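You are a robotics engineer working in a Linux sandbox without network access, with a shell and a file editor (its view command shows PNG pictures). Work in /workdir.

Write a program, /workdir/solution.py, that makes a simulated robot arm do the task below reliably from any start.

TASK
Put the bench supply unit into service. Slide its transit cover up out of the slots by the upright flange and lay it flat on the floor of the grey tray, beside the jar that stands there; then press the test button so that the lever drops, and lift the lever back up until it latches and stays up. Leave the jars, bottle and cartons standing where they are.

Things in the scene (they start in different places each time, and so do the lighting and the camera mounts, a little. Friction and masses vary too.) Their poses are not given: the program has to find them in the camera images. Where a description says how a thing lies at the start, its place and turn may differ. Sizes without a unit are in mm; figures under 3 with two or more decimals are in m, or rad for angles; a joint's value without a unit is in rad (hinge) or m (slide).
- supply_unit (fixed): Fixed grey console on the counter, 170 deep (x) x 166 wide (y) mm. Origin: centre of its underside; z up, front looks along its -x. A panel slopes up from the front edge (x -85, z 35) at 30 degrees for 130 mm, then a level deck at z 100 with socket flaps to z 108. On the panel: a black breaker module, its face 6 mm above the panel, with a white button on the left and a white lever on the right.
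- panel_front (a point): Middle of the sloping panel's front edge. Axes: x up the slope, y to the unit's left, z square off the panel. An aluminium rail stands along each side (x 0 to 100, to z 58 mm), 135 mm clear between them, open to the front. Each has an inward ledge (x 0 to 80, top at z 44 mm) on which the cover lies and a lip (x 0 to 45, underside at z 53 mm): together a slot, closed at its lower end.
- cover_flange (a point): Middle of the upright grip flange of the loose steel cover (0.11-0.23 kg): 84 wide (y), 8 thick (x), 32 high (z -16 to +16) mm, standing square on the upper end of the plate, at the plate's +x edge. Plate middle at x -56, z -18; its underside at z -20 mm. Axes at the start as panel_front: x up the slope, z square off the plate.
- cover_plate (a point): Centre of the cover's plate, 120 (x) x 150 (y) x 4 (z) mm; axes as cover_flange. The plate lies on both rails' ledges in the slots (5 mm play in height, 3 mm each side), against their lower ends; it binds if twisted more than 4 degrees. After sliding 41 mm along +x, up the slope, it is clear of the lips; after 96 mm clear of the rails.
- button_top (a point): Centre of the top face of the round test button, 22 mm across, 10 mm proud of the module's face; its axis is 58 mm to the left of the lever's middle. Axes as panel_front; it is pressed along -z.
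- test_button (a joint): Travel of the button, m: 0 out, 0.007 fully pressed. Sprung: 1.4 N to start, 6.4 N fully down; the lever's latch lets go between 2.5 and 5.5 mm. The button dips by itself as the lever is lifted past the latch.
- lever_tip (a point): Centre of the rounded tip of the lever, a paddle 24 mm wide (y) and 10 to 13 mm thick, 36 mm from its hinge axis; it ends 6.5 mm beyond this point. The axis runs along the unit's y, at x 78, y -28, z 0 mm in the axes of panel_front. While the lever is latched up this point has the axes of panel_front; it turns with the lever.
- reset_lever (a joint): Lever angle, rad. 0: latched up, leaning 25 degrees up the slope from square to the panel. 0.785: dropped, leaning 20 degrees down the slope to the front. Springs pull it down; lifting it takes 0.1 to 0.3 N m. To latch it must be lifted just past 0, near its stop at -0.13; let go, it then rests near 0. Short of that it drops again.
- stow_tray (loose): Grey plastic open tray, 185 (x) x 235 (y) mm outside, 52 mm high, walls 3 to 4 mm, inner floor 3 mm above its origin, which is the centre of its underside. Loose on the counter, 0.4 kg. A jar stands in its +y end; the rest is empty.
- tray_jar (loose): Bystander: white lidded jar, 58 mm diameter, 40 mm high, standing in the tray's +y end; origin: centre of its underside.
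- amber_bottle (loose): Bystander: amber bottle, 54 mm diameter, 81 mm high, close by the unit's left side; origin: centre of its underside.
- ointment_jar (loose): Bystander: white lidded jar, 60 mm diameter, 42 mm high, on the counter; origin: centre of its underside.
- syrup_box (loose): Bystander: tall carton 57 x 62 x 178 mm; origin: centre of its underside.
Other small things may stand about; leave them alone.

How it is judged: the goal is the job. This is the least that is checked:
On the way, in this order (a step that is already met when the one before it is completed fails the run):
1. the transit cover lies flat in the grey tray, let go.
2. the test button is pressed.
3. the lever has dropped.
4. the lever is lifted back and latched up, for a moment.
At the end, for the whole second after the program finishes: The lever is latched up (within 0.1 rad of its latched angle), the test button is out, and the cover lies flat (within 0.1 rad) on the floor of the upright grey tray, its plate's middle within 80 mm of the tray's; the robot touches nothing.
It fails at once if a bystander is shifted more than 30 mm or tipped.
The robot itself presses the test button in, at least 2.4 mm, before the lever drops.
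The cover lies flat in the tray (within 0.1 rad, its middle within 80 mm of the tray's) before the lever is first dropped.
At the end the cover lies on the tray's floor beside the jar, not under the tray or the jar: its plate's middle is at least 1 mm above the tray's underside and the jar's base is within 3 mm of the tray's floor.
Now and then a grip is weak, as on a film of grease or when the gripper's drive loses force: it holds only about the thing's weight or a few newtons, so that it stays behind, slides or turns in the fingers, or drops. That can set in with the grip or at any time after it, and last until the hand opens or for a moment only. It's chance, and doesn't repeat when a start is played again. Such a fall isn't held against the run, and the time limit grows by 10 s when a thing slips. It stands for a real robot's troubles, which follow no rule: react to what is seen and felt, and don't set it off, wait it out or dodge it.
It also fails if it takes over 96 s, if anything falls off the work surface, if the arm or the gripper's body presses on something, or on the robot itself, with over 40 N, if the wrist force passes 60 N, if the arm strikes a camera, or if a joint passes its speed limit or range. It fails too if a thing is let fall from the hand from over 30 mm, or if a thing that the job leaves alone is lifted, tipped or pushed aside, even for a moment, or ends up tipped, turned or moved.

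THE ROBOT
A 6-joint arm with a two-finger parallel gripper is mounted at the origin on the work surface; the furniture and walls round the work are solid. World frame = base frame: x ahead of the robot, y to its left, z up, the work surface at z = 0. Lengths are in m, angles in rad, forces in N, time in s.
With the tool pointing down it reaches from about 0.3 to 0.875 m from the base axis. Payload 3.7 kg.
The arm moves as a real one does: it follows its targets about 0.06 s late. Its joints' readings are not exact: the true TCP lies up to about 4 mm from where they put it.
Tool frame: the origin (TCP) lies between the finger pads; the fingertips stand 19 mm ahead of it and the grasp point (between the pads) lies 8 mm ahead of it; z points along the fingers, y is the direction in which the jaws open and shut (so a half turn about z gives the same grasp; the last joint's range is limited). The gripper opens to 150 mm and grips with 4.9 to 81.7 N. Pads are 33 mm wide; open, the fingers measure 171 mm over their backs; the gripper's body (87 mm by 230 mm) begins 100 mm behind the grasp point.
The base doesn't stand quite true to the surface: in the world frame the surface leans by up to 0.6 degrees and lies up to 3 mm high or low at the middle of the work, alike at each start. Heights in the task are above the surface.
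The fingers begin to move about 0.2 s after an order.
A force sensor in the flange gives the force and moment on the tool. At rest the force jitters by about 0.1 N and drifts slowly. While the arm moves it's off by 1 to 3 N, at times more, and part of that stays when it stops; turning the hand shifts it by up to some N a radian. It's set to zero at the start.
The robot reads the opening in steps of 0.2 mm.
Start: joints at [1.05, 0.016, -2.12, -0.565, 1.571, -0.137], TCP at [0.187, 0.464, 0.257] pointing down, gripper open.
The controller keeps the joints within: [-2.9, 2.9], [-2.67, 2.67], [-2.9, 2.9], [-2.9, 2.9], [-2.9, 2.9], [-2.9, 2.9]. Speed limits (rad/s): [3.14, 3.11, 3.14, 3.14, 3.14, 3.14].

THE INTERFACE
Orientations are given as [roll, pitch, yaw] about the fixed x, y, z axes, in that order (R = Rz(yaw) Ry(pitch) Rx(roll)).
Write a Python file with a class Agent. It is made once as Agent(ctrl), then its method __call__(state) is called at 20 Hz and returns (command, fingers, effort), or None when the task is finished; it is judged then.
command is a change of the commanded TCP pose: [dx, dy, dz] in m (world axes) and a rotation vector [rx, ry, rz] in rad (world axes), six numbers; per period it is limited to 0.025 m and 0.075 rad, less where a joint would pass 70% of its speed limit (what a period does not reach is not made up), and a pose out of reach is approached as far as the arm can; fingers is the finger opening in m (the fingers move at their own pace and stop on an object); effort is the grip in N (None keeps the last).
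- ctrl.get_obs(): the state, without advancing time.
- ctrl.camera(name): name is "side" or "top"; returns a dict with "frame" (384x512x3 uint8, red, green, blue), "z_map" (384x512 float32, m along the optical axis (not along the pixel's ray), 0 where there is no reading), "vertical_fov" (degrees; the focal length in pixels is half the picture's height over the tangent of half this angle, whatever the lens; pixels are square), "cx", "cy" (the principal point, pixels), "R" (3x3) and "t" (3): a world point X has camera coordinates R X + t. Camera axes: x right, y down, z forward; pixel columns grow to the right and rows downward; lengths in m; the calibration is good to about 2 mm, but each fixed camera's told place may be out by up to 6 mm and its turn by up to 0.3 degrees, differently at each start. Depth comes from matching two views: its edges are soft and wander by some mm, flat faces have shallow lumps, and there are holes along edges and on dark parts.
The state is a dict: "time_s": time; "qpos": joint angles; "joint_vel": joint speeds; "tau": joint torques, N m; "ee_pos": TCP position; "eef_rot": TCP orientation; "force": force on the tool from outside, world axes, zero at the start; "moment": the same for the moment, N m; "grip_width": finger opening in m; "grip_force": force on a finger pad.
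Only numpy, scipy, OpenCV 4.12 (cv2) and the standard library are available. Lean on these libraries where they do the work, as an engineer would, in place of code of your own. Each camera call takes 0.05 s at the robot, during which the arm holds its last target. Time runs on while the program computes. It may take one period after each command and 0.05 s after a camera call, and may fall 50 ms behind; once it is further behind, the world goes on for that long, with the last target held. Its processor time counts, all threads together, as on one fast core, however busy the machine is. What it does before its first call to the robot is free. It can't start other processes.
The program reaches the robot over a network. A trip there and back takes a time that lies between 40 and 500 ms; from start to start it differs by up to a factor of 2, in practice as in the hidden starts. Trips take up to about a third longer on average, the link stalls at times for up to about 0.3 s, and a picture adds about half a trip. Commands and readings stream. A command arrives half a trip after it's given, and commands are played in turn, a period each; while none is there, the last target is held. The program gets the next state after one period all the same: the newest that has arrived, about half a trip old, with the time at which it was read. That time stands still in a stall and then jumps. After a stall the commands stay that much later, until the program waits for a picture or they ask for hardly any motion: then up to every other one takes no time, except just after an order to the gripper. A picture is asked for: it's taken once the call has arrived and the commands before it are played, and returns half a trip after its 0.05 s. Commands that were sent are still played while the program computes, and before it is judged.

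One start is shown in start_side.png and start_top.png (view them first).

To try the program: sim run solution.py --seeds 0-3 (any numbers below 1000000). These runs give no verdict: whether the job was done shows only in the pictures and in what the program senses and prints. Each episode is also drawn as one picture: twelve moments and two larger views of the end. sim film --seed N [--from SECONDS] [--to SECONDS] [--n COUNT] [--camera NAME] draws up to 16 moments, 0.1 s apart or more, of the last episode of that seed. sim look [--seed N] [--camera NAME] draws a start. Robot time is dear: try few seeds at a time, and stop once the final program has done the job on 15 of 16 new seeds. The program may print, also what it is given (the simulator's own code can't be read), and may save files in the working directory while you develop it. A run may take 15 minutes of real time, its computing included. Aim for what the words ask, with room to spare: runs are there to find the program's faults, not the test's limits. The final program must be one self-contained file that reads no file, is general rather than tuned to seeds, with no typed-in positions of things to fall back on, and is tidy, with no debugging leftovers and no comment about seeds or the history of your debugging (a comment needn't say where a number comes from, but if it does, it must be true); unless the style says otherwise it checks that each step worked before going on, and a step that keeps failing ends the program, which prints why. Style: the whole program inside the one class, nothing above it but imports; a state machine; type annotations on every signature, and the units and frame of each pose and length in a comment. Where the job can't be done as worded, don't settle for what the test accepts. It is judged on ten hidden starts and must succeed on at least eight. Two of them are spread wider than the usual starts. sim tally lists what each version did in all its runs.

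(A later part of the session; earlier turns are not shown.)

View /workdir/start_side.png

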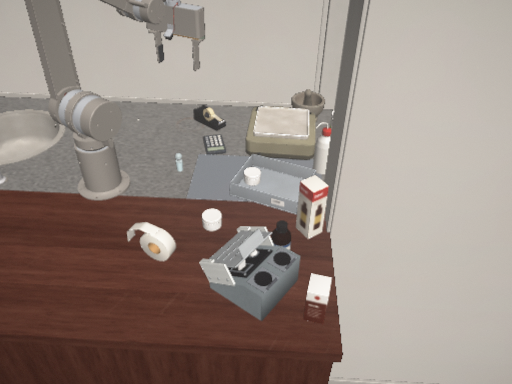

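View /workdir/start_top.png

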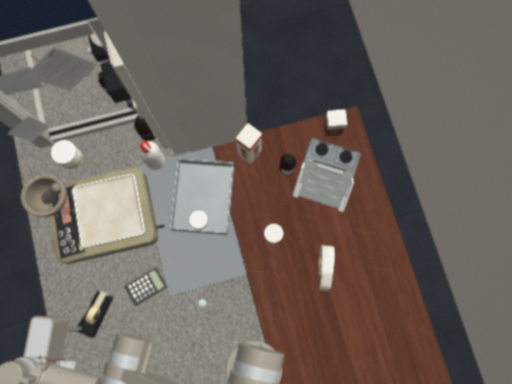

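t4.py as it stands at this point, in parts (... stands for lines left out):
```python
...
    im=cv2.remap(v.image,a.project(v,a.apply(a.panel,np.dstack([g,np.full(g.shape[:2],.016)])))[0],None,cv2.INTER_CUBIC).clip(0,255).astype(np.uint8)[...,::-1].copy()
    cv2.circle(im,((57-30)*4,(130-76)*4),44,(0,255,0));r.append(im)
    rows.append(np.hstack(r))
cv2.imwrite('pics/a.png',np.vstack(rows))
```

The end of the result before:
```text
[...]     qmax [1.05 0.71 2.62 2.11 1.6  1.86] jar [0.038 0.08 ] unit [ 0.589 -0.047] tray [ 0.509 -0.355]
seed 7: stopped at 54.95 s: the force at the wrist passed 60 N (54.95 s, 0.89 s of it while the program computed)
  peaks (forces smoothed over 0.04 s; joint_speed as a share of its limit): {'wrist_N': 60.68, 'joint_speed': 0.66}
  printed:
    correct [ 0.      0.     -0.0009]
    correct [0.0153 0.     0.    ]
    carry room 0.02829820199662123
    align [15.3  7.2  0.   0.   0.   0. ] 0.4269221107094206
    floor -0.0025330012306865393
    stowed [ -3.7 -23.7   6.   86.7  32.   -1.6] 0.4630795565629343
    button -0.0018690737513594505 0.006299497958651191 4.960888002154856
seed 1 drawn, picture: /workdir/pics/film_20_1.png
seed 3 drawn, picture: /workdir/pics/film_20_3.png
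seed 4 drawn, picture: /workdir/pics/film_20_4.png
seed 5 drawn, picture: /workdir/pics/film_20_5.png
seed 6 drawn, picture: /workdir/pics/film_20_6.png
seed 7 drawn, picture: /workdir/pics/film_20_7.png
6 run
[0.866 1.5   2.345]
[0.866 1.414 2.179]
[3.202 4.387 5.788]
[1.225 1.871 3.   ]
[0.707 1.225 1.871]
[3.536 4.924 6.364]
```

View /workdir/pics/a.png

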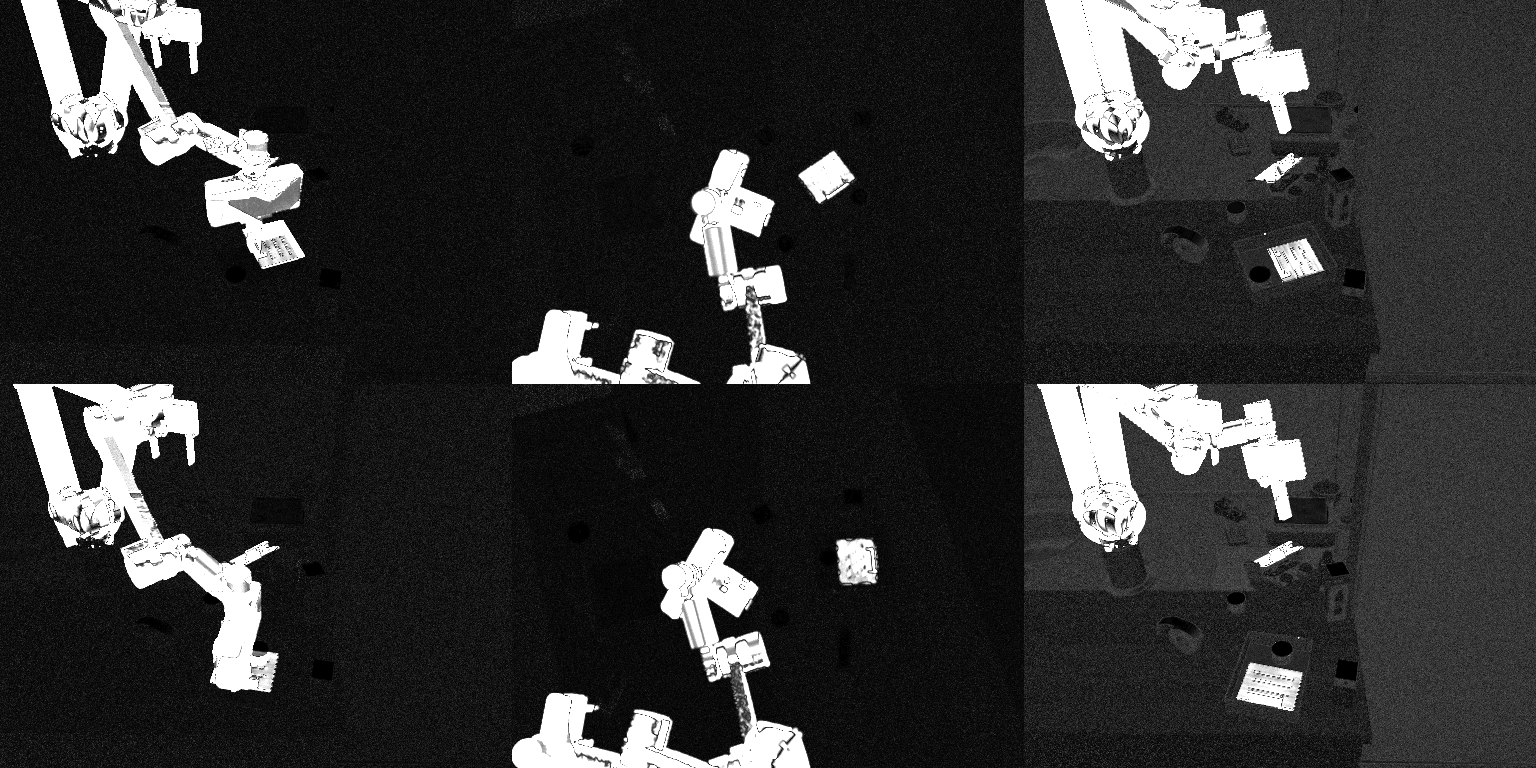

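```bash
cd /workdir; sim film --seed 7 --from 13 --to 28 --n 16; python3 pl.py 32709682 16.5 19.5 2;  python3 pl.py 32709682 46 54 4
```

View /workdir/pics/film_20_7.png

```text
picture: /workdir/pics/part_0_7.png
270 reach_flange 16.57 [111.     0.    66.71] [111.23   0.11  67.  ] [ 1.28 10.02  6.99] [ 0.97  1.37 -0.16] 56.0 4.0
272 reach_flange 16.66 [111.     0.    70.02] [111.28   0.08  66.95] [-1.73 13.67 15.17] [ 1.88  2.41 -0.29] 56.0 8.1
274 reach_flange 16.75 [111.   0.  72.] [111.3    0.07  66.95] [-2.25 14.38 16.49] [ 2.11  2.6  -0.33] 56.0 8.6
276 grip_flange 16.88 [111.   0.  72.] [111.3    0.09  66.95] [-2.06 14.4  16.12] [ 2.1   2.59 -0.31] 56.0 8.6
278 grip_flange 16.97 [111.   0.  72.] [111.3    0.06  66.95] [-2.32 14.64 16.25] [ 2.09  2.58 -0.31] 56.0 8.6
280 grip_flange 17.07 [111.   0.  72.] [111.38   0.26  67.73] [ 4.49  7.37 -1.64] [ 0.18  0.43 -0.07] 56.0 0.0
282 grip_flange 17.14 [111.   0.  72.] [111.66   0.36  70.15] [ 4.09  7.01 -1.35] [ 0.17  0.44 -0.07] 56.0 0.0
284 grip_flange 17.27 [111.   0.  72.] [112.07   0.13  72.57] [ 4.5   6.36 -1.54] [ 0.15  0.41 -0.07] 56.0 0.0
286 grip_flange 17.34 [111.   0.  72.] [111.86   0.16  72.48] [ 4.21  7.02 -1.77] [ 0.17  0.43 -0.08] 56.0 0.0
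288 grip_flange 17.43 [111.   0.  72.] [111.69   0.15  72.45] [ 4.26  6.86 -1.86] [ 0.17  0.42 -0.08] 53.2 0.0
290 grip_flange 17.48 [111.   0.  72.] [111.6    0.13  72.43] [ 4.71  6.86 -1.8 ] [ 0.18  0.42 -0.08] 46.4 0.0
292 grip_flange 17.67 [111.   0.  72.] [113.54   0.13  73.1 ] [14.9   5.71 -1.14] [-0.26 -2.04 -0.19] 28.9 5.1
294 grip_flange 17.77 [107.39   0.    72.  ] [109.57   0.13  73.11] [14.34  5.5  -1.13] [-0.26 -2.   -0.19] 28.9 5.0
296 grip_flange 17.84 [109.19   0.    72.  ] [109.55   0.13  73.09] [14.21  5.5  -1.02] [-0.26 -1.99 -0.19] 28.9 5.0
298 grip_flange 17.95 [112.07   0.    72.  ] [109.56   0.13  73.1 ] [14.37  5.37 -0.99] [-0.27 -1.99 -0.2 ] 28.9 5.0
300 grip_flange 18.07 [114.96   0.    72.  ] [109.58   0.12  73.11] [14.49  5.51 -1.11] [-0.26 -1.99 -0.2 ] 28.9 5.0
302 grip_flange 18.17 [117.84   0.    72.  ] [109.6    0.12  73.11] [14.32  5.77 -1.23] [-0.21 -1.96 -0.19] 28.9 5.0
304 grip_flange 18.25 [119.64   0.    72.  ] [110.28   0.03  73.22] [13.72  6.82 -1.32] [ 0.15 -1.94 -0.16] 27.3 5.0
306 grip_flange 18.32 [120.   0.  72.] [111.85   0.06  73.2 ] [13.81  6.39 -1.26] [ 0.03 -1.96 -0.17] 24.3 5.0
308 grip_flange 18.45 [120.   0.  72.] [115.77   0.06  73.32] [13.54  7.01 -0.19] [ 0.15 -1.96 -0.17] 16.5 5.0
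310 grip_flange 18.57 [120.   0.  72.] [119.21   0.08  73.36] [13.36  6.6  -0.66] [ 0.14 -1.95 -0.15] 9.5 5.0
312 grip_flange 18.66 [120.   0.  72.] [120.16   0.05  72.78] [ 7.85  6.93 -1.62] [ 0.14 -0.6  -0.17] 8.0 5.0
314 grip_flange 18.75 [120.   0.  72.] [120.27   0.04  72.4 ] [6.42 8.04 2.09] [ 0.44 -0.15 -0.15] 8.0 5.0
316 grip_flange 18.84 [120.   0.  72.] [120.26   0.04  72.41] [7.45 7.83 1.07] [ 0.34 -0.43 -0.16] 8.0 5.0
318 grip_flange 18.93 [120.   0.  72.] [120.27   0.04  72.42] [7.97 7.4  1.  ] [ 0.31 -0.55 -0.15] 8.0 5.0
320 grip_flange 19.04 [120.   0.  72.] [120.27   0.05  72.4 ] [7.81 7.56 1.84] [ 0.34 -0.5  -0.16] 8.0 5.0
322 grip_flange 19.14 [120.   0.  72.] [120.28   0.05  72.39] [7.56 7.51 1.93] [ 0.33 -0.44 -0.15] 8.0 5.0
324 withdraw 19.26 [120.33   0.    72.67] [120.29   0.06  72.35] [7.68 7.3  1.61] [ 0.3  -0.46 -0.21] 7.8 30.0
326 withdraw 19.36 [120.89   0.    73.78] [120.29   0.05  72.36] [7.47 7.27 1.82] [ 0.28 -0.46 -0.21] 7.8 30.0
328 withdraw 19.46 [121.43   0.    74.  ] [120.3    0.06  72.35] [7.3  7.49 2.02] [ 0.29 -0.46 -0.22] 7.8 30.0
796 lift_lever 46.05 [ 41.12 -24.84  71.71] [66.54 24.65 72.36] [ 4.79  7.92 -1.2 ] [ 0.23  0.2  -0.14] 0.4 0.0
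800 lift_lever 46.29 [ 39.48 -28.    69.53] [53.79 -0.05 71.91] [ 4.67  6.71 -2.45] [ 0.15  0.19 -0.13] 0.4 0.0
804 lift_lever 46.51 [ 39.48 -28.    58.62] [ 42.49 -22.12  71.96] [ 4.78  7.61 -1.81] [ 0.12  0.24 -0.12] 0.4 0.0
808 lift_lever 46.68 [ 39.48 -28.    46.98] [ 39.16 -28.49  71.65] [ 5.39  7.83 -1.39] [ 0.19  0.18 -0.12] 0.4 0.0
812 lift_lever 46.86 [ 39.48 -28.    39.71] [ 39.75 -28.05  65.28] [ 5.61  7.68 -1.72] [ 0.15  0.2  -0.13] 0.4 0.0
816 lift_lever 47.08 [ 39.48 -28.    39.71] [ 38.96 -27.34  51.98] [ 4.48  6.94 -2.5 ] [ 0.16  0.22 -0.12] 0.4 0.0
820 lift_lever 47.27 [ 39.48 -28.    39.71] [ 39.83 -27.87  43.62] [ 4.57  6.66 -1.7 ] [ 0.14  0.2  -0.12] 0.4 0.0
824 lift_lever 47.51 [ 39.48 -28.    39.71] [ 39.2  -27.53  39.12] [ 4.34  6.56 -1.52] [ 0.15  0.21 -0.12] 0.4 0.0
828 lift_lever 47.71 [ 42.26 -28.    39.71] [ 39.64 -27.7   39.63] [ 4.6   6.81 -2.04] [ 0.15  0.2  -0.1 ] 0.4 0.0
832 lift_lever 47.90 [ 46.71 -28.    39.71] [ 39.84 -27.77  39.86] [ 4.6   6.86 -1.72] [ 0.16  0.2  -0.13] 0.4 0.0
836 lift_lever 48.12 [ 49.48 -28.    39.71] [ 41.88 -28.22  40.19] [ 4.38  6.99 -1.71] [ 0.13  0.21 -0.11] 0.4 0.0
840 lift_lever 48.31 [ 52.43 -28.    40.74] [ 44.77 -28.    40.08] [ 3.86  6.5  -2.46] [ 0.17  0.24 -0.11] 0.4 0.0
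844 lift_lever 48.52 [ 57.13 -28.    42.38] [ 49.4  -27.98  40.09] [ 5.2   7.3  -2.41] [ 0.16  0.19 -0.12] 0.4 0.0
848 lift_lever 48.63 [ 61.84 -28.    44.03] [ 49.67 -27.96  40.05] [ 2.78  6.6  -0.84] [ 0.05  0.61 -0.12] 0.4 0.9
852 lift_lever 48.91 [ 66.54 -28.    45.68] [ 53.66 -27.97  41.81] [-2.01  9.31  5.07] [ 0.65  2.03 -0.18] 0.4 4.1
856 lift_lever 49.11 [ 69.48 -28.    46.71] [ 58.82 -27.94  43.6 ] [-0.79  8.87  2.1 ] [ 0.48  1.57 -0.16] 0.4 3.0
860 lift_lever 49.30 [ 72.3  -28.    46.39] [ 63.58 -27.82  44.9 ] [ 0.65  7.12 -2.11] [ 0.13  1.17 -0.11] 0.4 2.0
864 lift_lever 49.51 [ 76.8  -28.    45.89] [ 67.7  -27.64  46.19] [-1.97  6.11 -4.75] [ 0.01  1.75 -0.17] 0.4 3.1
868 lift_lever 49.70 [ 78.48 -28.    45.71] [ 68.74 -27.64  46.24] [-4.12  6.53 -3.29] [ 0.09  2.29 -0.22] 0.4 4.3
872 lift_lever 49.91 [ 78.48 -28.    45.71] [ 72.33 -27.88  45.87] [-8.24  8.54  1.84] [ 0.41  3.25 -0.32] 0.4 6.4
876 lift_lever 50.11 [ 78.48 -28.    45.71] [ 77.91 -27.68  45.69] [-1.87  6.69 -4.02] [ 0.14  1.72 -0.14] 0.4 2.6
880 lift_lever 50.27 [ 78.48 -28.    45.71] [ 78.43 -27.69  45.77] [-1.6   7.25 -3.66] [ 0.24  1.61 -0.14] 0.4 2.4
884 lift_lever 50.48 [ 79.23 -28.    45.71] [ 78.48 -27.72  45.82] [-1.72  7.41 -3.95] [ 0.26  1.62 -0.15] 0.4 2.4
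888 lift_lever 50.69 [ 80.23 -28.    45.71] [ 78.49 -27.7   45.84] [-1.79  6.85 -3.83] [ 0.21  1.66 -0.13] 0.4 2.4
892 lift_lever 50.89 [ 81.23 -28.    45.71] [ 78.87 -27.81  45.91] [-1.85  8.24 -3.99] [ 0.46  1.7  -0.17] 0.4 2.6
896 lift_lever 51.10 [ 82.23 -28.    45.71] [ 80.16 -27.93  46.04] [-1.7   7.52 -3.85] [ 0.3   1.73 -0.15] 0.4 2.5
900 lift_lever 51.31 [ 83.23 -28.    45.71] [ 81.22 -27.96  46.05] [-1.87  7.84 -3.71] [ 0.26  1.75 -0.14] 0.4 2.5
904 lift_lever 51.52 [ 84.23 -28.    45.71] [ 82.28 -28.01  46.09] [-2.12  7.53 -3.08] [ 0.24  1.75 -0.14] 0.4 2.5
908 lift_lever 51.69 [ 85.23 -28.    45.71] [ 82.74 -28.03  46.04] [-4.02  8.28 -1.32] [ 0.44  2.32 -0.17] 0.4 3.9
912 lift_lever 51.88 [ 86.23 -28.    45.71] [ 82.86 -28.07  45.97] [-6.82  9.24  2.37] [ 0.71  3.12 -0.23] 0.4 5.9
916 lift_lever 52.11 [ 87.23 -28.    45.71] [ 82.99 -28.1   45.87] [-9.57 10.76  6.05] [ 1.05  4.07 -0.3 ] 0.4 8.3
920 lift_lever 52.30 [ 82.29 -28.    45.71] [ 83.12 -28.15  45.81] [-12.39  11.8    9.31] [ 1.36  4.9  -0.35] 0.4 10.3
924 lift_lever 52.50 [ 74.37 -28.    45.71] [ 83.23 -28.16  45.74] [-15.64  13.32  12.82] [ 1.68  5.78 -0.41] 0.4 12.6
928 lift_lever 52.69 [ 66.45 -28.    45.71] [ 83.09 -28.08  45.9 ] [-10.7    9.8    3.77] [ 0.87  4.24 -0.26] 0.4 8.2
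932 lift_lever 52.88 [ 63.48 -28.    45.71] [ 81.07 -27.98  47.3 ] [1.14 8.88 1.06] [ 0.55  1.27 -0.2 ] 0.4 2.5
936 lift_lever 53.12 [ 63.48 -28.    45.71] [ 72.35 -28.13  47.34] [ 5.26  7.31 -2.08] [ 0.15  0.19 -0.12] 0.4 0.0
940 lift_lever 53.28 [ 63.48 -28.    45.71] [ 64.87 -27.78  46.22] [ 5.06  7.16 -1.73] [ 0.17  0.24 -0.12] 0.4 0.0
944 lift_lever 53.46 [ 63.48 -28.    45.71] [ 64.05 -27.84  46.07] [ 5.57  6.86 -1.79] [ 0.16  0.18 -0.12] 0.4 0.0
948 lift_lever 53.67 [ 63.48 -28.    54.46] [ 64.04 -27.86  46.07] [ 5.75  6.99 -1.83] [ 0.15  0.19 -0.12] 0.4 0.0
952 lift_lever 53.88 [ 63.48 -28.    71.96] [ 64.   -27.88  46.07] [ 5.65  7.17 -1.83] [ 0.16  0.18 -0.12] 0.4 0.0
```

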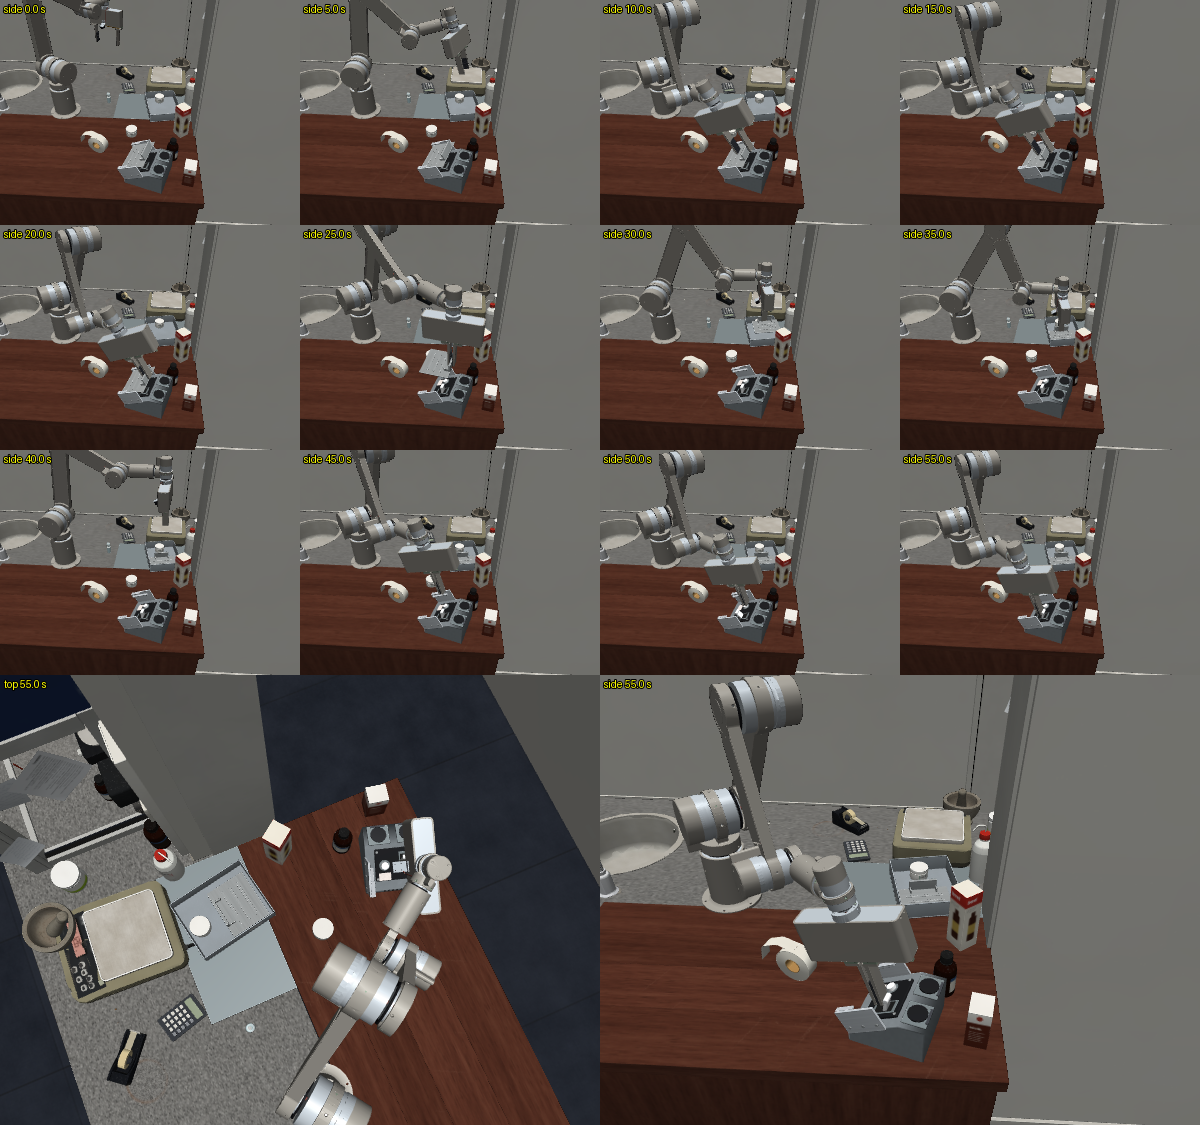

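```bash
cd /workdir; python3 - <<'E'
s=open('solution.py').read()
def rep(a,b,cnt=1):
    global s
    assert s.count(a)>=1,a
    s=s.replace(a,b)
def between(a,b,new):
    global s
    i=s.index(a);j=s.index(b,i);s=s[:i]+new+s[j:]

rep("""    BODY = ((-0.050, -0.115, -0.200), (0.050, 0.115, -0.092))
    LIGHT_GRIP, FIRM_GRIP = 5.0, 30.0
""","""    BODY = ((-0.050, -0.115, -0.200), (0.050, 0.115, -0.092))
    # m, tool frame with the last joint at zero: opposite corners of a box round the wrist's link
    WRIST_LINK = ((-0.270, -0.100, -0.320), (0.0, 0.100, -0.200))
    LIGHT_GRIP, FIRM_GRIP = 5.0, 30.0      # N
    PAD_TOUCH = 0.4          # N on a finger pad that counts as contact
""")
rep("""    TIP_GAP =""","""    PLATE_MIDDLE = (-0.056, 0.0, -0.018)   # m, cover frame
    TIP_GAP =""")
rep("""        self.obstacles = self.map_obstacles(views)
""","""        self.clutter = self.map_clutter(views)
""")
rep("< 0.4 or","< 0.33 or")
between("    def reach_flange(","    # ------------------------------------------------------------------ planning",'''    def reach_flange(self) -> Motion:
        """Straddle the flange and bring the fingertips down to just above the plate."""
        grip = self.choose_grip()
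        if grip is None:
            return self.give_up("the hand has no room to take the cover to the tray")
        # hold: tool pose in the cover frame; bias: m along the cover's x while the hand is open
        self.hold, self.opening, bias = grip
        self.effort = self.LIGHT_GRIP
        hover = self.grip_pose(bias, 0.045)
        yield from self.travel(self.raised(hover, 0.06))
        yield from self.move(hover, 0.2)
        margin, reach = (0.008, 0.007) if self.calibrated else (0.009, 0.027)
        yield from self.arrive(self.grip_pose(bias, margin), 0.08)
        touch = yield from self.feel(-self.cover[:3, 2], reach, 3.0, 0.004, 0.0014)
        if touch is not None:
            self.correct((0, 0, self.within(self.cover, touch)[2] - self.TIP - self.PLATE_TOP))
            yield from self.move(self.grip_pose(bias, 0), 0.04)
        elif not self.calibrated:
            return self.retry("find_cover", "the plate was not where it was seen")
        return "grip_flange"

    def grip_flange(self) -> Motion:
        """Gauge the flange with the finger behind it, centre on it and grip."""
        opened = self.opening
        yield from self.set_fingers(0.0, self.LIGHT_GRIP)
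        if self.empty() or self.width > opened - 0.002:
            return self.retry("find_cover", "the fingers did not close on the flange")
        face = self.within(self.cover, self.tcp[:3, 3])[0] + self.width / 2
        self.correct((face - self.FLANGE / 2, 0, 0))
        self.calibrated = True
        yield from self.arrive(self.grip_pose(0, 0), 0.03)
        yield from self.set_fingers(0.0, self.FIRM_GRIP)
        if not self.square():
            return self.retry("find_cover", "the flange is not squarely between the fingers")
        return "withdraw"

    def withdraw(self) -> Motion:
        """Slide the cover out from under the lips, if it is there, and lift it clear."""
        start, rest = self.target, self.force
        stuck = lambda: self.empty() or np.linalg.norm(self.force - rest) > 15
        slid = self.slot_travel(self.cover)
        if slid is None:
            legs = [((0, 0, 0.015), 0.025), ((0, 0, 0.06), 0.08)]
        else:
            out = max(0.053 - slid, 0.002)
            legs = [(self.panel[:3, :3] @ shift, speed) for shift, speed in (
                ((0.001, 0, 0.002), 0.02), ((out, 0, 0.002), 0.028), ((out, 0, 0.035), 0.06))]
        for shift, speed in legs:
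            if not (yield from self.move(self.pose(shift) @ start, speed, stuck)):
                if not self.empty():
                    yield from self.arrive(start, 0.04)
                return self.retry("find_cover", "the cover stuck or stayed behind")
        return "carry"

    def carry(self) -> Motion:
        """Level the cover and bring it above its place in the tray."""
        plan = self.plan_carry()
        if plan is None:
            return self.give_up("there is no clear way to the tray")
        self.berth, legs = plan  # berth: the cover's pose at rest in the tray
        for path, speed in legs:
            if not (yield from self.follow(path, speed, self.empty)):
                return self.retry("find_cover", "the cover slipped out on the way")
        yield from self.confirm()
        return "align"

    def align(self) -> Motion:
        """See how the cover sits in the hand, and move it over its place accordingly."""
        views = self.compare(self.develop(self.shoot(2, ("side",))))
        yield self.target
        if self.empty():
            return self.retry("find_cover", "the cover slipped out above the tray")
        if self.square():
            self.hold = np.linalg.inv(self.spot_held_cover(views)) @ self.tcp
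        yield from self.move(self.over_berth(self.TRAY_RIM + 0.015), 0.05)
        return "lower"

    def lower(self) -> Motion:
        """Set the cover down, free edge first, where the grip gives a little on contact; let go."""
        yield from self.move(self.over_berth(0.015), 0.05, self.empty)
        yield from self.settle()
        if not self.empty():
            touch = yield from self.feel(np.array([0, 0, -1.0]), 0.018, 1.5, 0.007, 0.0025)
            print("floor", None if touch is None else touch[2] - self.over_berth(0)[2, 3])
        yield from self.set_fingers(max(self.width, self.FLANGE) + 0.010, self.FIRM_GRIP)
        yield from self.move(self.pose(-0.035 * self.target[:3, 2]) @ self.target, 0.07)
        yield from self.rise()
        return "check_cover"

    def check_cover(self) -> Motion:
        """From above the unit, see that the cover lies flat in the tray."""
        yield from self.travel(self.breaker_hover())
        views = self.compare(self.develop(self.shoot(2)))
        seen, score = self.refine(views, self.cover_model, self.berth, (0.005, 0.005, 0.002, 0.03, 0.03, 0.03))
        print("stowed", (self.difference(self.berth, seen) * 1e3).round(1), score)
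        if score < self.COVER_SCORE or not self.stowed(seen):
            return self.retry("find_cover", "the cover is not seen flat in the tray")
        return "press_button"

    def find_cover(self) -> Motion:
        """Clear the view and look for the cover wherever it has come to lie."""
        if self.width > self.FLANGE / 2 and self.opening < self.width:
            yield from self.set_fingers(self.width + 0.012, self.FIRM_GRIP)
        yield from self.move(self.pose(-0.03 * self.target[:3, 2]) @ self.target, 0.1)
        yield from self.rise()
        yield from self.travel(self.home)
        views = self.develop(self.shoot(2))
        self.tray = self.refine(views, self.tray_model, self.tray, (0.002, 0.002, 0, 0, 0, 0.015))[0]
        self.cover, score = self.spot_cover(self.compare(views))
        print("found", score, self.difference(np.eye(4), self.cover).round(3), self.slot_travel(self.cover))
        if score < self.COVER_SCORE:
            return self.retry("find_cover", "the cover is not in sight with its flange up")
        if self.stowed(self.cover):
            return "press_button"
        slid = self.slot_travel(self.cover)
        seated = self.panel @ self.pose((self.SEAT[0] + max(slid or 0.0, 0.0), 0, self.SEAT[2]))
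        if slid is not None and np.linalg.norm(self.difference(seated, self.cover)[3:]) < 0.07:
            self.cover = seated
        return "reach_flange"

    def press_button(self) -> Motion:
        """Feel for the button's top and press it nearly home."""
        inward = -self.panel[:3, 2]
        above = lambda height: self.poke_pose(np.add(self.BUTTON, (0, 0, height)))
        self.opening, self.effort = 0.0, self.FIRM_GRIP
        yield from self.travel(self.breaker_hover())
        yield from self.move(above(0.05), 0.2)
        yield from self.arrive(above(0.005), 0.08)
        rest = self.force
        touch = yield from self.feel(inward, 0.011, 1.0, 0.007, 0.003)
        pressed = False
        if touch is not None:
            top = (above(0)[:3, 3] - touch) @ inward
            yield from self.arrive(above(top - 0.0066), 0.012)
            pressed = (self.tcp[:3, 3] - touch) @ inward > 0.005 and (rest - self.force) @ inward > 3.0
            print("button", top, (self.tcp[:3, 3] - touch) @ inward, (rest - self.force) @ inward)
        yield from self.move(above(0.035), 0.08)
        return "lift_lever" if pressed else self.retry("press_button", "the button did not go down")

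    def lift_lever(self) -> Motion:
        """Push the dropped lever along its arc up to its stop, then feel that it stays there."""
        uphill = self.panel[:3, 0]
        at = lambda x, z: self.poke_pose(np.add(self.HINGE, (x, 0, z)))
        yield from self.move(at(-0.032, 0.051), 0.15)
        yield from self.move(at(-0.032, 0.019), 0.06)
        yield from self.move(at(-0.022, 0.019), 0.025)
        yield from self.arrive(at(-0.008, 0.024), 0.025)
        if self.obs["grip_force"] < self.PAD_TOUCH:
            yield from self.move(at(-0.008, 0.06), 0.1)
            return self.retry("press_button", "the lever had not dropped")
        yield from self.move(at(-0.002, 0.026), 0.025)
        yield from self.arrive(at(0.007, 0.025), 0.025)
        touch = yield from self.feel(uphill, 0.018, 7.0, 0.005, 0.005)
        print("stop", None if touch is None else (touch - at(0, 0.025)[:3, 3]) @ uphill)
        yield from self.arrive(at(-0.008, 0.025), 0.04)
        if self.obs["grip_force"] > self.PAD_TOUCH:
            yield from self.move(at(-0.032, 0.019), 0.04)
            yield from self.move(at(-0.032, 0.051), 0.1)
            return self.retry("lift_lever", "the lever did not latch")
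        yield from self.move(at(-0.008, 0.06), 0.1)
        return "check_lever"

    def check_lever(self) -> Motion:
        """With the arm out of the way, see that no white paddle lies where a dropped lever would."""
        yield from self.rise()
        yield from self.travel(self.home)
        top = self.develop(self.shoot(1, ("top",)))[0]
        pixels = self.project(top, self.apply(self.panel, np.array([self.DROPPED_TIP, self.BUTTON])))[0]
        tip, button = cv2.remap(top.image.mean(axis=2), pixels[None], None, cv2.INTER_LINEAR)[0]
        print("lever", tip, button)
        if tip > 0.7 * button:
            yield from self.travel(self.breaker_hover())
            return self.retry("lift_lever", "the lever is seen down")
        print(f"{self.obs['time_s']:.1f} s: the cover is stowed and the lever is latched")
        return None

''')
rep("""    POKE_LEAN =""","""    DROPPED_TIP = (0.066, -0.028, 0.034)   # m, panel frame: the lever's tip when dropped
    SEAT = (0.120, 0.0, 0.064)       # m, panel frame: the flange's middle with the cover home
    POKE_LEAN =""")
rep("self.pose((0.120, 0, 0.064))","self.pose(self.SEAT)")
rep("""    MAX_VISITS = 5
""","""    MAX_VISITS = 5
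    COVER_SCORE = 0.45                     # least fit score at which the cover counts as seen
""")
rep('''    def poke_pose(''','''    def over_berth(self, height: float) -> np.ndarray:
        """TCP pose that holds the cover this high (m) over its berth, free edge a little down."""
        return self.raised(self.berth @ self.pose(turn=(0, -0.05, 0)), height) @ self.hold

    def breaker_hover(self) -> np.ndarray:
        return self.raised(self.poke_pose(self.BUTTON), 0.16)

    def slot_travel(self, cover: np.ndarray) -> Optional[float]:
        """How far (m) a cover at this pose has slid up the ledges; None if it is not on them."""
        x, y, z = self.within(self.panel, self.apply(cover, np.array([self.PLATE[0][0], 0, self.PLATE_MIDDLE[2]])))
        along = cover[:3, 0] @ self.panel[:3, 0] > 0.95
        return x - 0.004 if along and -0.01 < x < 0.08 and abs(y) < 0.02 and z < 0.054 else None

    def stowed(self, cover: np.ndarray) -> bool:
        """Whether a cover at this pose is on the tray's floor; on the rim or the jar it leans far more."""
        middle = self.within(self.tray, self.apply(cover, np.array(self.PLATE_MIDDLE)))
        return bool(np.hypot(*middle[:2]) < 0.075 and middle[2] < 0.014 and cover[2, 2] > np.cos(0.12))

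    def poke_pose(''')
between("    def berth_cost(","    def plan_carry(",'''    def strain(self, pose: np.ndarray) -> float:
        """Cost of a TCP pose: grows as the hand nears things, infinite if it can't be taken."""
        wrist = pose.copy()
        wrist[:3, :3] = self.wrist_frame(pose)
        room = min(self.clearance([pose], self.BODY), self.clearance([wrist], self.WRIST_LINK))
        if abs(self.spin(pose)) > self.SPIN_LIMIT or room < 0.0 or pose[2, 2] > -0.6:
            return np.inf
        return 200 * max(0.0, 0.04 - room)

    def berth_cost(self, berth: np.ndarray, hold: np.ndarray, start: np.ndarray) -> float:
        """Rates a berth by the room round the hand and the wrist's turn from the start pose."""
        return self.strain(berth @ hold) + abs(self.spin(berth @ hold) - self.spin(start))

    def choose_grip(self) -> Optional[tuple[np.ndarray, float, float]]:
        """The hold on the flange that suits the tray too, with an opening and a bias (m) that fit.

        The wide opening is biased so that the finger behind the flange touches first.
        """
        holds = [self.pose((0, 0, self.PLATE_TOP + self.TIP_GAP + self.TIP)) @ turn for turn in self.jaw_turns()]
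        costs = [self.strain(self.cover @ hold)
                 + min(self.berth_cost(berth, hold, self.cover @ hold) for berth in self.berths()) for hold in holds]
        if not np.isfinite(min(costs)):
            return None
        hold = holds[int(np.argmin(costs))]
        if not self.calibrated:
            return hold, 0.060, -0.010
        for opening, bias in ((0.040, 0.0), (0.030, -0.004), (0.024, -0.005)):
            half = opening / 2 + self.FINGER
            fingers = ((-0.017, -half, -0.09), (0.017, half, self.TIP))
            if self.clearance([self.cover @ self.pose((bias, 0, 0)) @ hold], fingers) > 0.003:
                return hold, opening, bias
        return None

''')
rep('''        low, high = np.array(corners)
        gaps = []
        for pose in poses:
            points = self.within(pose, self.obstacles)
''','''        low, high = np.array(corners)
        turns = np.linspace(0, 2 * np.pi, 40)
        lid = np.column_stack([self.jar + self.JAR_RADIUS * np.column_stack([np.cos(turns), np.sin(turns)]),
                               np.full(len(turns), self.JAR_TOP)])
        obstacles = np.vstack([self.clutter, self.apply(self.unit, self.bare_model.edges),
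                               self.apply(self.tray, np.vstack([self.tray_model.edges, lid]))])
        gaps = []
        for pose in poses:
            points = self.within(pose, obstacles)
''')
rep("""    JAR_RADIUS = 0.029       # m
""","""    JAR_RADIUS = 0.029       # m
    JAR_TOP = 0.043          # m, tray frame: z of the jar's lid
""")
rep("np.full(grid.shape[:2], 0.043)","np.full(grid.shape[:2], self.JAR_TOP)")
rep('''    def holding(self) -> bool:
        return 0.005 < self.width < 0.013
''','''    def empty(self) -> bool:
        return self.width < self.FLANGE / 2

    def square(self) -> bool:
        """Whether the flange lies flat between the pads."""
        return abs(self.width - self.FLANGE) < 0.003
''')
rep("""                     abs(self.spin(poses[-1])""","""                     np.linalg.norm(poses[-1][2, :2]) * 0 + abs(poses[-1][2, 2] - poses[0][2, 2]) * 0,
                     abs(self.spin(poses[-1])""")
rep("""                     np.linalg.norm(poses[-1][2, :2]) * 0 + abs(poses[-1][2, 2] - poses[0][2, 2]) * 0,
""","")
between("    def travel(","    def arrive(",'''    def travel(self, goal: np.ndarray) -> Motion:
        """Swing to a pose above everything on the counter."""
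        if np.abs(self.difference(self.target, goal)).max() > 0.001:
            yield from self.follow(self.arc(self.target, goal), 0.42 if self.far(goal) else 0.28)
            yield from self.confirm()

    def far(self, goal: np.ndarray) -> bool:
        return bool(np.linalg.norm(goal[:3, 3] - self.target[:3, 3]) > 0.45)

    def rise(self) -> Motion:
        yield from self.move(self.raised(self.target, max(self.SAFE_HEIGHT - self.target[2, 3], 0.0)), 0.25)

    def confirm(self) -> Motion:
        """Come to rest in free air, making up for any motion the controller cut short."""
        goal = self.target
        yield from self.settle()
        error = self.difference(self.tcp, goal)
        if np.linalg.norm(error[:3]) > 0.003 or np.linalg.norm(error[3:]) > 0.008:
            print("resync", error)
            self.sent = self.read.copy()
            yield from self.arrive(goal, 0.15)

''')
rep("""    SPIN_LIMIT =""","""    SAFE_HEIGHT = 0.26       # m, counter frame: z of the TCP for swings with the hand empty
    SPIN_LIMIT =""")
between('''        self.opening, self.effort = opening, effort
''',"    def feel(",'''        begun = self.width if opening != self.opening else np.inf
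        self.opening, self.effort = opening, effort
        since = self.obs["time_s"]
        recent: deque = deque(maxlen=3)
        while self.obs["time_s"] < since + 1.8:
            yield from self.wait(0.03)
            recent.append(self.width)
            pressing = opening < self.width < begun - 0.001 and self.obs["grip_force"] > 0.8 * effort
            if len(recent) == 3 and np.ptp(recent) < 0.0003 and (pressing or abs(self.width - opening) < 0.001):
                return

''')
between("            gx, gy = (cv2.Sobel","    def fit_counter(",'''            views.append(SimpleNamespace(
                name=name, camera=camera, focal=focal, centre=np.array([first["cx"], first["cy"]]),
                depth=depth, image=image, cloud=self.apply(camera, points),
                tensor=self.edge_tensor(np.sqrt(image)), changed=np.ones_like(depth)))
        return views

    @staticmethod
    def edge_tensor(image: np.ndarray) -> np.ndarray:
        """Products xx, xy, yy of the gradients, averaged over the colours."""
        gx, gy = (cv2.Sobel(image, cv2.CV_32F, order, 1 - order, scale=1 / 8) for order in (1, 0))
        return np.dstack([(a * b).mean(axis=2) for a, b in ((gx, gx), (gx, gy), (gy, gy))])

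    def compare(self, views: list[SimpleNamespace]) -> list[SimpleNamespace]:
        """Reduce views to what has changed since the survey, so that the pale cover stands out.

        Where the cover lay in the survey, nothing can be told from a change and all is kept.
        """
        seated = self.apply(self.unit @ self.seat_in_unit, self.cover_model.edges)
        for view in views:
            old = self.before[self.CAMERAS.index(view.name)].image
            gain = np.median(view.image[::4, ::4] / (old[::4, ::4] + 1e-3), axis=(0, 1))
            change = np.sqrt(view.image) - np.sqrt((old * gain).clip(0, 255))
            outline = cv2.convexHull(self.project(view, seated)[0].round().astype(np.int32))
            vacated = cv2.fillConvexPoly(np.zeros(view.depth.shape, np.uint8), outline, 1)
            view.vacated = cv2.dilate(vacated, np.ones((5, 5))) > 0
            size = cv2.GaussianBlur(np.linalg.norm(change, axis=2), (3, 3), 0)
            view.changed = np.where(view.vacated, 1, (size / 0.15 - 1).clip(0, 1)).astype(np.float32)
            view.tensor = np.where(view.vacated[..., None], view.tensor, self.edge_tensor(3 * change))
        return views

''')
between("    def map_obstacles(","    def sweep(",'''    @staticmethod
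    def in_reach(points: np.ndarray) -> np.ndarray:
        """Which points lie in the sector ahead of the robot, clear of the arm at its start pose."""
        radius = np.hypot(points[..., 0], points[..., 1])
        return (radius > 0.28) & (radius < 1.0) & (points[..., 1] < points[..., 0]) & (points[..., 0] > 0.15)

    def map_clutter(self, views: Sequence[SimpleNamespace]) -> np.ndarray:
        """Points on whatever stands in reach besides the unit and the tray, thinned to 8 mm."""
        points = np.vstack([view.cloud[view.depth > 0] for view in views])
        points = points[(points[:, 2] > 0.025) & (points[:, 2] < 0.5) & self.in_reach(points)]
        on_unit = (np.abs(self.within(self.unit, points) - (-0.015, 0, 0)) < (0.115, 0.1, 0.175)).all(axis=1)
        on_tray = (np.abs(self.within(self.tray, points)) < (0.102, 0.127, 0.07)).all(axis=1)
        points = points[~on_unit & ~on_tray]
        return points[np.unique(np.round(points / 0.008), axis=0, return_index=True)[1]]

''')
rep('''    def project(''','''    def spot_held_cover(self, views: Sequence[SimpleNamespace]) -> np.ndarray:
        """Pose of the cover in the hand: as gripped, unless it has clearly slid or turned in the pads."""
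        expected = self.tcp @ np.linalg.inv(self.hold)
        steady, steady_score = self.refine(views, self.cover_model, expected, (0.001, 0.003, 0, 0, 0, 0), 6)
        slipped, slipped_score = max(
            (self.refine(views, self.cover_model, steady @ self.pose((0, 0, -0.008), (turn, 0, 0)),
                         (0, 0.004, 0.006, 0.08, 0, 0), 9) for turn in (-0.3, 0.0, 0.3)), key=lambda fit: fit[1])
        print("align", (self.difference(np.eye(4), np.linalg.inv(expected) @ steady) * 1e3).round(1), steady_score,
              (self.difference(np.eye(4), np.linalg.inv(expected) @ slipped) * 1e3).round(1), slipped_score)
        if slipped_score > max(steady_score + 0.05, self.COVER_SCORE):
            return slipped
        return steady if np.abs(self.difference(expected, steady)).max() < 0.012 else expected

    def spot_cover(self, views: Sequence[SimpleNamespace]) -> tuple[np.ndarray, float]:
        """Pose and fit score of the cover, from the largest new patch in the top view."""
        top = views[0]
        local = self.within(self.panel, top.cloud)
        bare = top.vacated & ((local[..., 2] < 0.03) | (np.abs(local[..., 1]) > 0.07))
        new = (top.changed > 0.5) & (top.depth > 0) & (top.cloud[..., 2] < 0.22) & self.in_reach(top.cloud) & ~bare
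        patches = cv2.morphologyEx(new.astype(np.uint8), cv2.MORPH_CLOSE, np.ones((3, 3)))
        count, labels = cv2.connectedComponents(cv2.morphologyEx(patches, cv2.MORPH_OPEN, np.ones((7, 7))))
        guesses = [self.unit @ self.seat_in_unit]
        if count > 1:
            points = top.cloud[new & (labels == 1 + np.bincount(labels.ravel())[1:].argmax())]
            for _ in range(3):
                middle = points.mean(axis=0)
                normal = np.linalg.svd(points - middle, full_matrices=False)[2][2]
                distance = np.abs((points - middle) @ normal)
                points = points[distance <= np.percentile(distance, 88)]
            lean = Rotation.align_vectors(normal * np.sign(normal[2]), (0, 0, 1))[0].as_rotvec()
            guesses += [self.pose(middle, lean) @ self.pose(turn=(0, 0, yaw)) @ self.pose(np.negative(self.PLATE_MIDDLE))
                        for yaw in np.radians(np.arange(0, 360, 20))]
        rough = sorted((self.refine(views, self.cover_model, guess, (0.008, 0.008, 0.003, 0.04, 0.04, 0.08), 3)
                        for guess in guesses), key=lambda fit: -fit[1])
        return max((self.refine(views, self.cover_model, pose, (0.005, 0.005, 0.003, 0.04, 0.04, 0.04), 15)
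                    for pose, _ in rough[:4]), key=lambda fit: fit[1])

    def project(''')
rep('''            return (0.75 * (strength / (strength + 0.6)).mean(axis=1)
                    + 0.25 * (1 / (1 + (miss / 0.01) ** 2)).mean(axis=1))
''','''            changed = cv2.remap(view.changed, pixels[:, count:], None, cv2.INTER_LINEAR)
            return (0.7 * (strength / (strength + 0.6)).mean(axis=1)
                    + 0.3 * (changed / (1 + (miss / 0.01) ** 2)).mean(axis=1))
''')
between('''        """Cross-entropy''',"            scores = np.mean([score",'''        """Cross-entropy search for a model's pose; returns it with its score.

        spread is along the model's x, y, z (m) and about them (rad), through its middle.
        """
        spread, middle = np.array(spread, float), model.faces.mean(axis=0)
        for index in range(rounds):
            if index % 3 == 0:
                scorers = [self.scorer(view, model, pose) for view in views]
            changes = self.rng.normal(size=(140, 6)) * spread
            changes[0] = 0
            steps = np.tile(np.eye(4), (len(changes), 1, 1))
            steps[:, :3, :3] = Rotation.from_rotvec(changes[:, 3:]).as_matrix()
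            steps[:, :3, 3] = changes[:, :3] + middle - steps[:, :3, :3] @ middle
            poses = pose @ steps
''')
rep("""        yield from self.travel(self.breaker_hover())
        views = self.compare""","""        self.opening = 0.0
        yield from self.travel(self.breaker_hover())
        views = self.compare""")
open('solution.py','w').write(s)
E
sed -i 's/hold obstacles/hold clutter/' wrap.txt
cat > t4.py <<'E'
from vw import *
import time
rows=[]
for tag in sys.argv[1:]:
    a=load(tag);r=[]
    st,sh,tcp,hold=a.pics[1];V=a.compare(a.develop(sh));a.read=a.base@tcp;a.hold=hold
    S=a.spot_held_cover(V);r+=[draw(a,v,[(a.cover_model,S)],S[:3,3],3) for v in V]
    V=a.compare(a.develop(a.pics[2][1]));T=a.berth
    S,q=a.refine(V,a.cover_model,T,(0.005, 0.005, 0.002, 0.03, 0.03, 0.03));print('  stow',a.difference(np.eye(4),np.linalg.inv(T)@S)*1e3,q,a.stowed(S))
    r+=[draw(a,v,[(a.cover_model,S)],S[:3,3],3) for v in V]
    t=time.process_time();S,q=a.spot_cover(a.compare(a.develop(a.pics[-1][1])));print('  find',a.difference(np.eye(4),np.linalg.inv(T)@S)*1e3,q,time.process_time()-t)
    V=a.compare(a.develop(a.pics[0][1]));print('  wrong',a.refine(V,a.cover_model,T,(0.005, 0.005, 0.002, 0.03, 0.03, 0.03))[1])
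    S,q=a.spot_cover(V);print('  seated',a.difference(np.eye(4),np.linalg.inv(a.unit@a.seat_in_unit)@S)*1e3,q,a.slot_travel(S))
    rows.append(np.hstack(r))
rows+=[rows[0]*0]*(len(rows)%2)
cv2.imwrite('pics/a.png',np.vstack([np.hstack(rows[i:i+2]) for i in range(0,len(rows),2)]))
E
OMP_NUM_THREADS=1 python3 t4.py $(ls data/r*.pkl | sed 's/[^0-9]//g')
```

View /workdir/pics/a.png

```text
align [-1.9 -0.3 -0.   0.  -0.  -0. ] 0.6561219344237061 [-1.9 -1.2 -1.8 32.6  0.   0. ] 0.6655983461130548
  stow [ -5.328  -1.517  -2.241 -14.924   1.822 -29.117] 0.6625035469382548 True
  find [ -5.238  -2.149  -1.8    -8.853   1.043 -37.471] 0.660268344334219 1.086818809
  wrong 7.287083008122863e-06
  seated [  1.784  -3.518  -1.186 -39.926  36.325  25.098] 0.523438687985283 0.0012523738143194445
align [-1.8 -3.6 -0.   0.  -0.  -0. ] 0.7529962547593714 [-1.8 -5.  -0.2 28.9 -0.  -0. ] 0.7590010179555001
  stow [ 0.673  0.644 -2.273  6.386 25.929 -1.906] 0.6116199532694879 True
  find [ 1.016 -0.075 -2.372 -4.644 24.977 -6.379] 0.6093029167347044 1.3266953160000003
  wrong 8.370443993044319e-06
  seated [  1.478  -4.687   0.712 -38.655  12.304  32.653] 0.5266409236651549 0.0013381077858382762
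align [ 2.1  1.9  0.  -0.   0.  -0. ] 0.6522648905705103 [ 2.1  2.1 -0.4  4.4 -0.   0. ] 0.6532660885238825
  stow [ -0.014  -1.26    4.114  26.238 -49.432  -3.665] 0.47451260984104815 True
  find [ 0.607 -1.616  1.555 19.999 -9.284 -4.918] 0.48366553362540876 1.1868664569999998
  wrong 7.239769729494583e-06
  seated [ -1.129   0.886  -2.637  13.318  21.544 -15.035] 0.5933521105642083 -0.0014749750826366427
align [ 2.7 -1.3 -0.   0.   0.   0. ] 0.6461504227760838 [  2.7  -0.4  -1.2 -12.   -0.   -0. ] 0.6422002933909949
  stow [  -6.625    0.623   10.336  -16.929 -118.369   -1.898] 0.47396252161830704 True
  find [ -1.3     0.989  -2.504 -35.991  19.607  -4.623] 0.4695511028378173 0.9991751450000006
  wrong 6.5705446559150005e-06
  seated [ -2.534   4.341  -4.518   3.123  38.522 -19.953] 0.5796421604758597 -0.0031170619512732854
align [0.2 2.2 0.  0.  0.  0. ] 0.6633593824384469 [  0.2   1.8  -0.3 -31.3  -0.    0. ] 0.6719898280114418
  stow [  0.37   -0.518  -3.419 -46.185  95.179  -6.363] 0.4510591799452299 True
  find [  1.447  -1.28   -2.631 -22.927  46.508   8.762] 0.4721257740418715 1.041655195999999
  wrong 0.010651521528865065
  seated [  0.118   3.691  -2.382 -15.314  21.614   1.431] 0.6115046456173189 -0.00024331674882116646
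align [ 1.  -2.7  0.   0.   0.  -0. ] 0.7173012261201072 [ 1.  -5.6 -0.2 27.2  0.  -0. ] 0.7224838111152448
  stow [  2.736  -1.48    1.876 -12.705  -7.037  17.936] 0.5484682154554404 True
  find [ 2.057 -1.853 -2.264 -3.297 35.64   7.437] 0.5675223405467478 0.8857756300000013
  wrong 0.02182673805823049
  seated [  0.989   4.321  -1.194   5.88   28.269 -20.096] 0.6026128790689286 0.0005508257925058756
align [ 0.5  1.6 -0.  -0.  -0.  -0. ] 0.7463669609080846 [  0.5   0.2  -0.3 -23.9  -0.   -0. ] 0.7480785550997733
  stow [  1.575  -1.031   0.318 -20.157   1.108  11.256] 0.6230367497329015 True
  find [  1.418  -1.627  -0.789 -18.738  13.41    6.512] 0.6314102879876633 0.8860165010000003
  wrong 1.0268622645526193e-05
  seated [ -0.004  -2.672  -1.135 -45.1    30.049  26.742] 0.5459555328651744 -0.00044033329444595395
```

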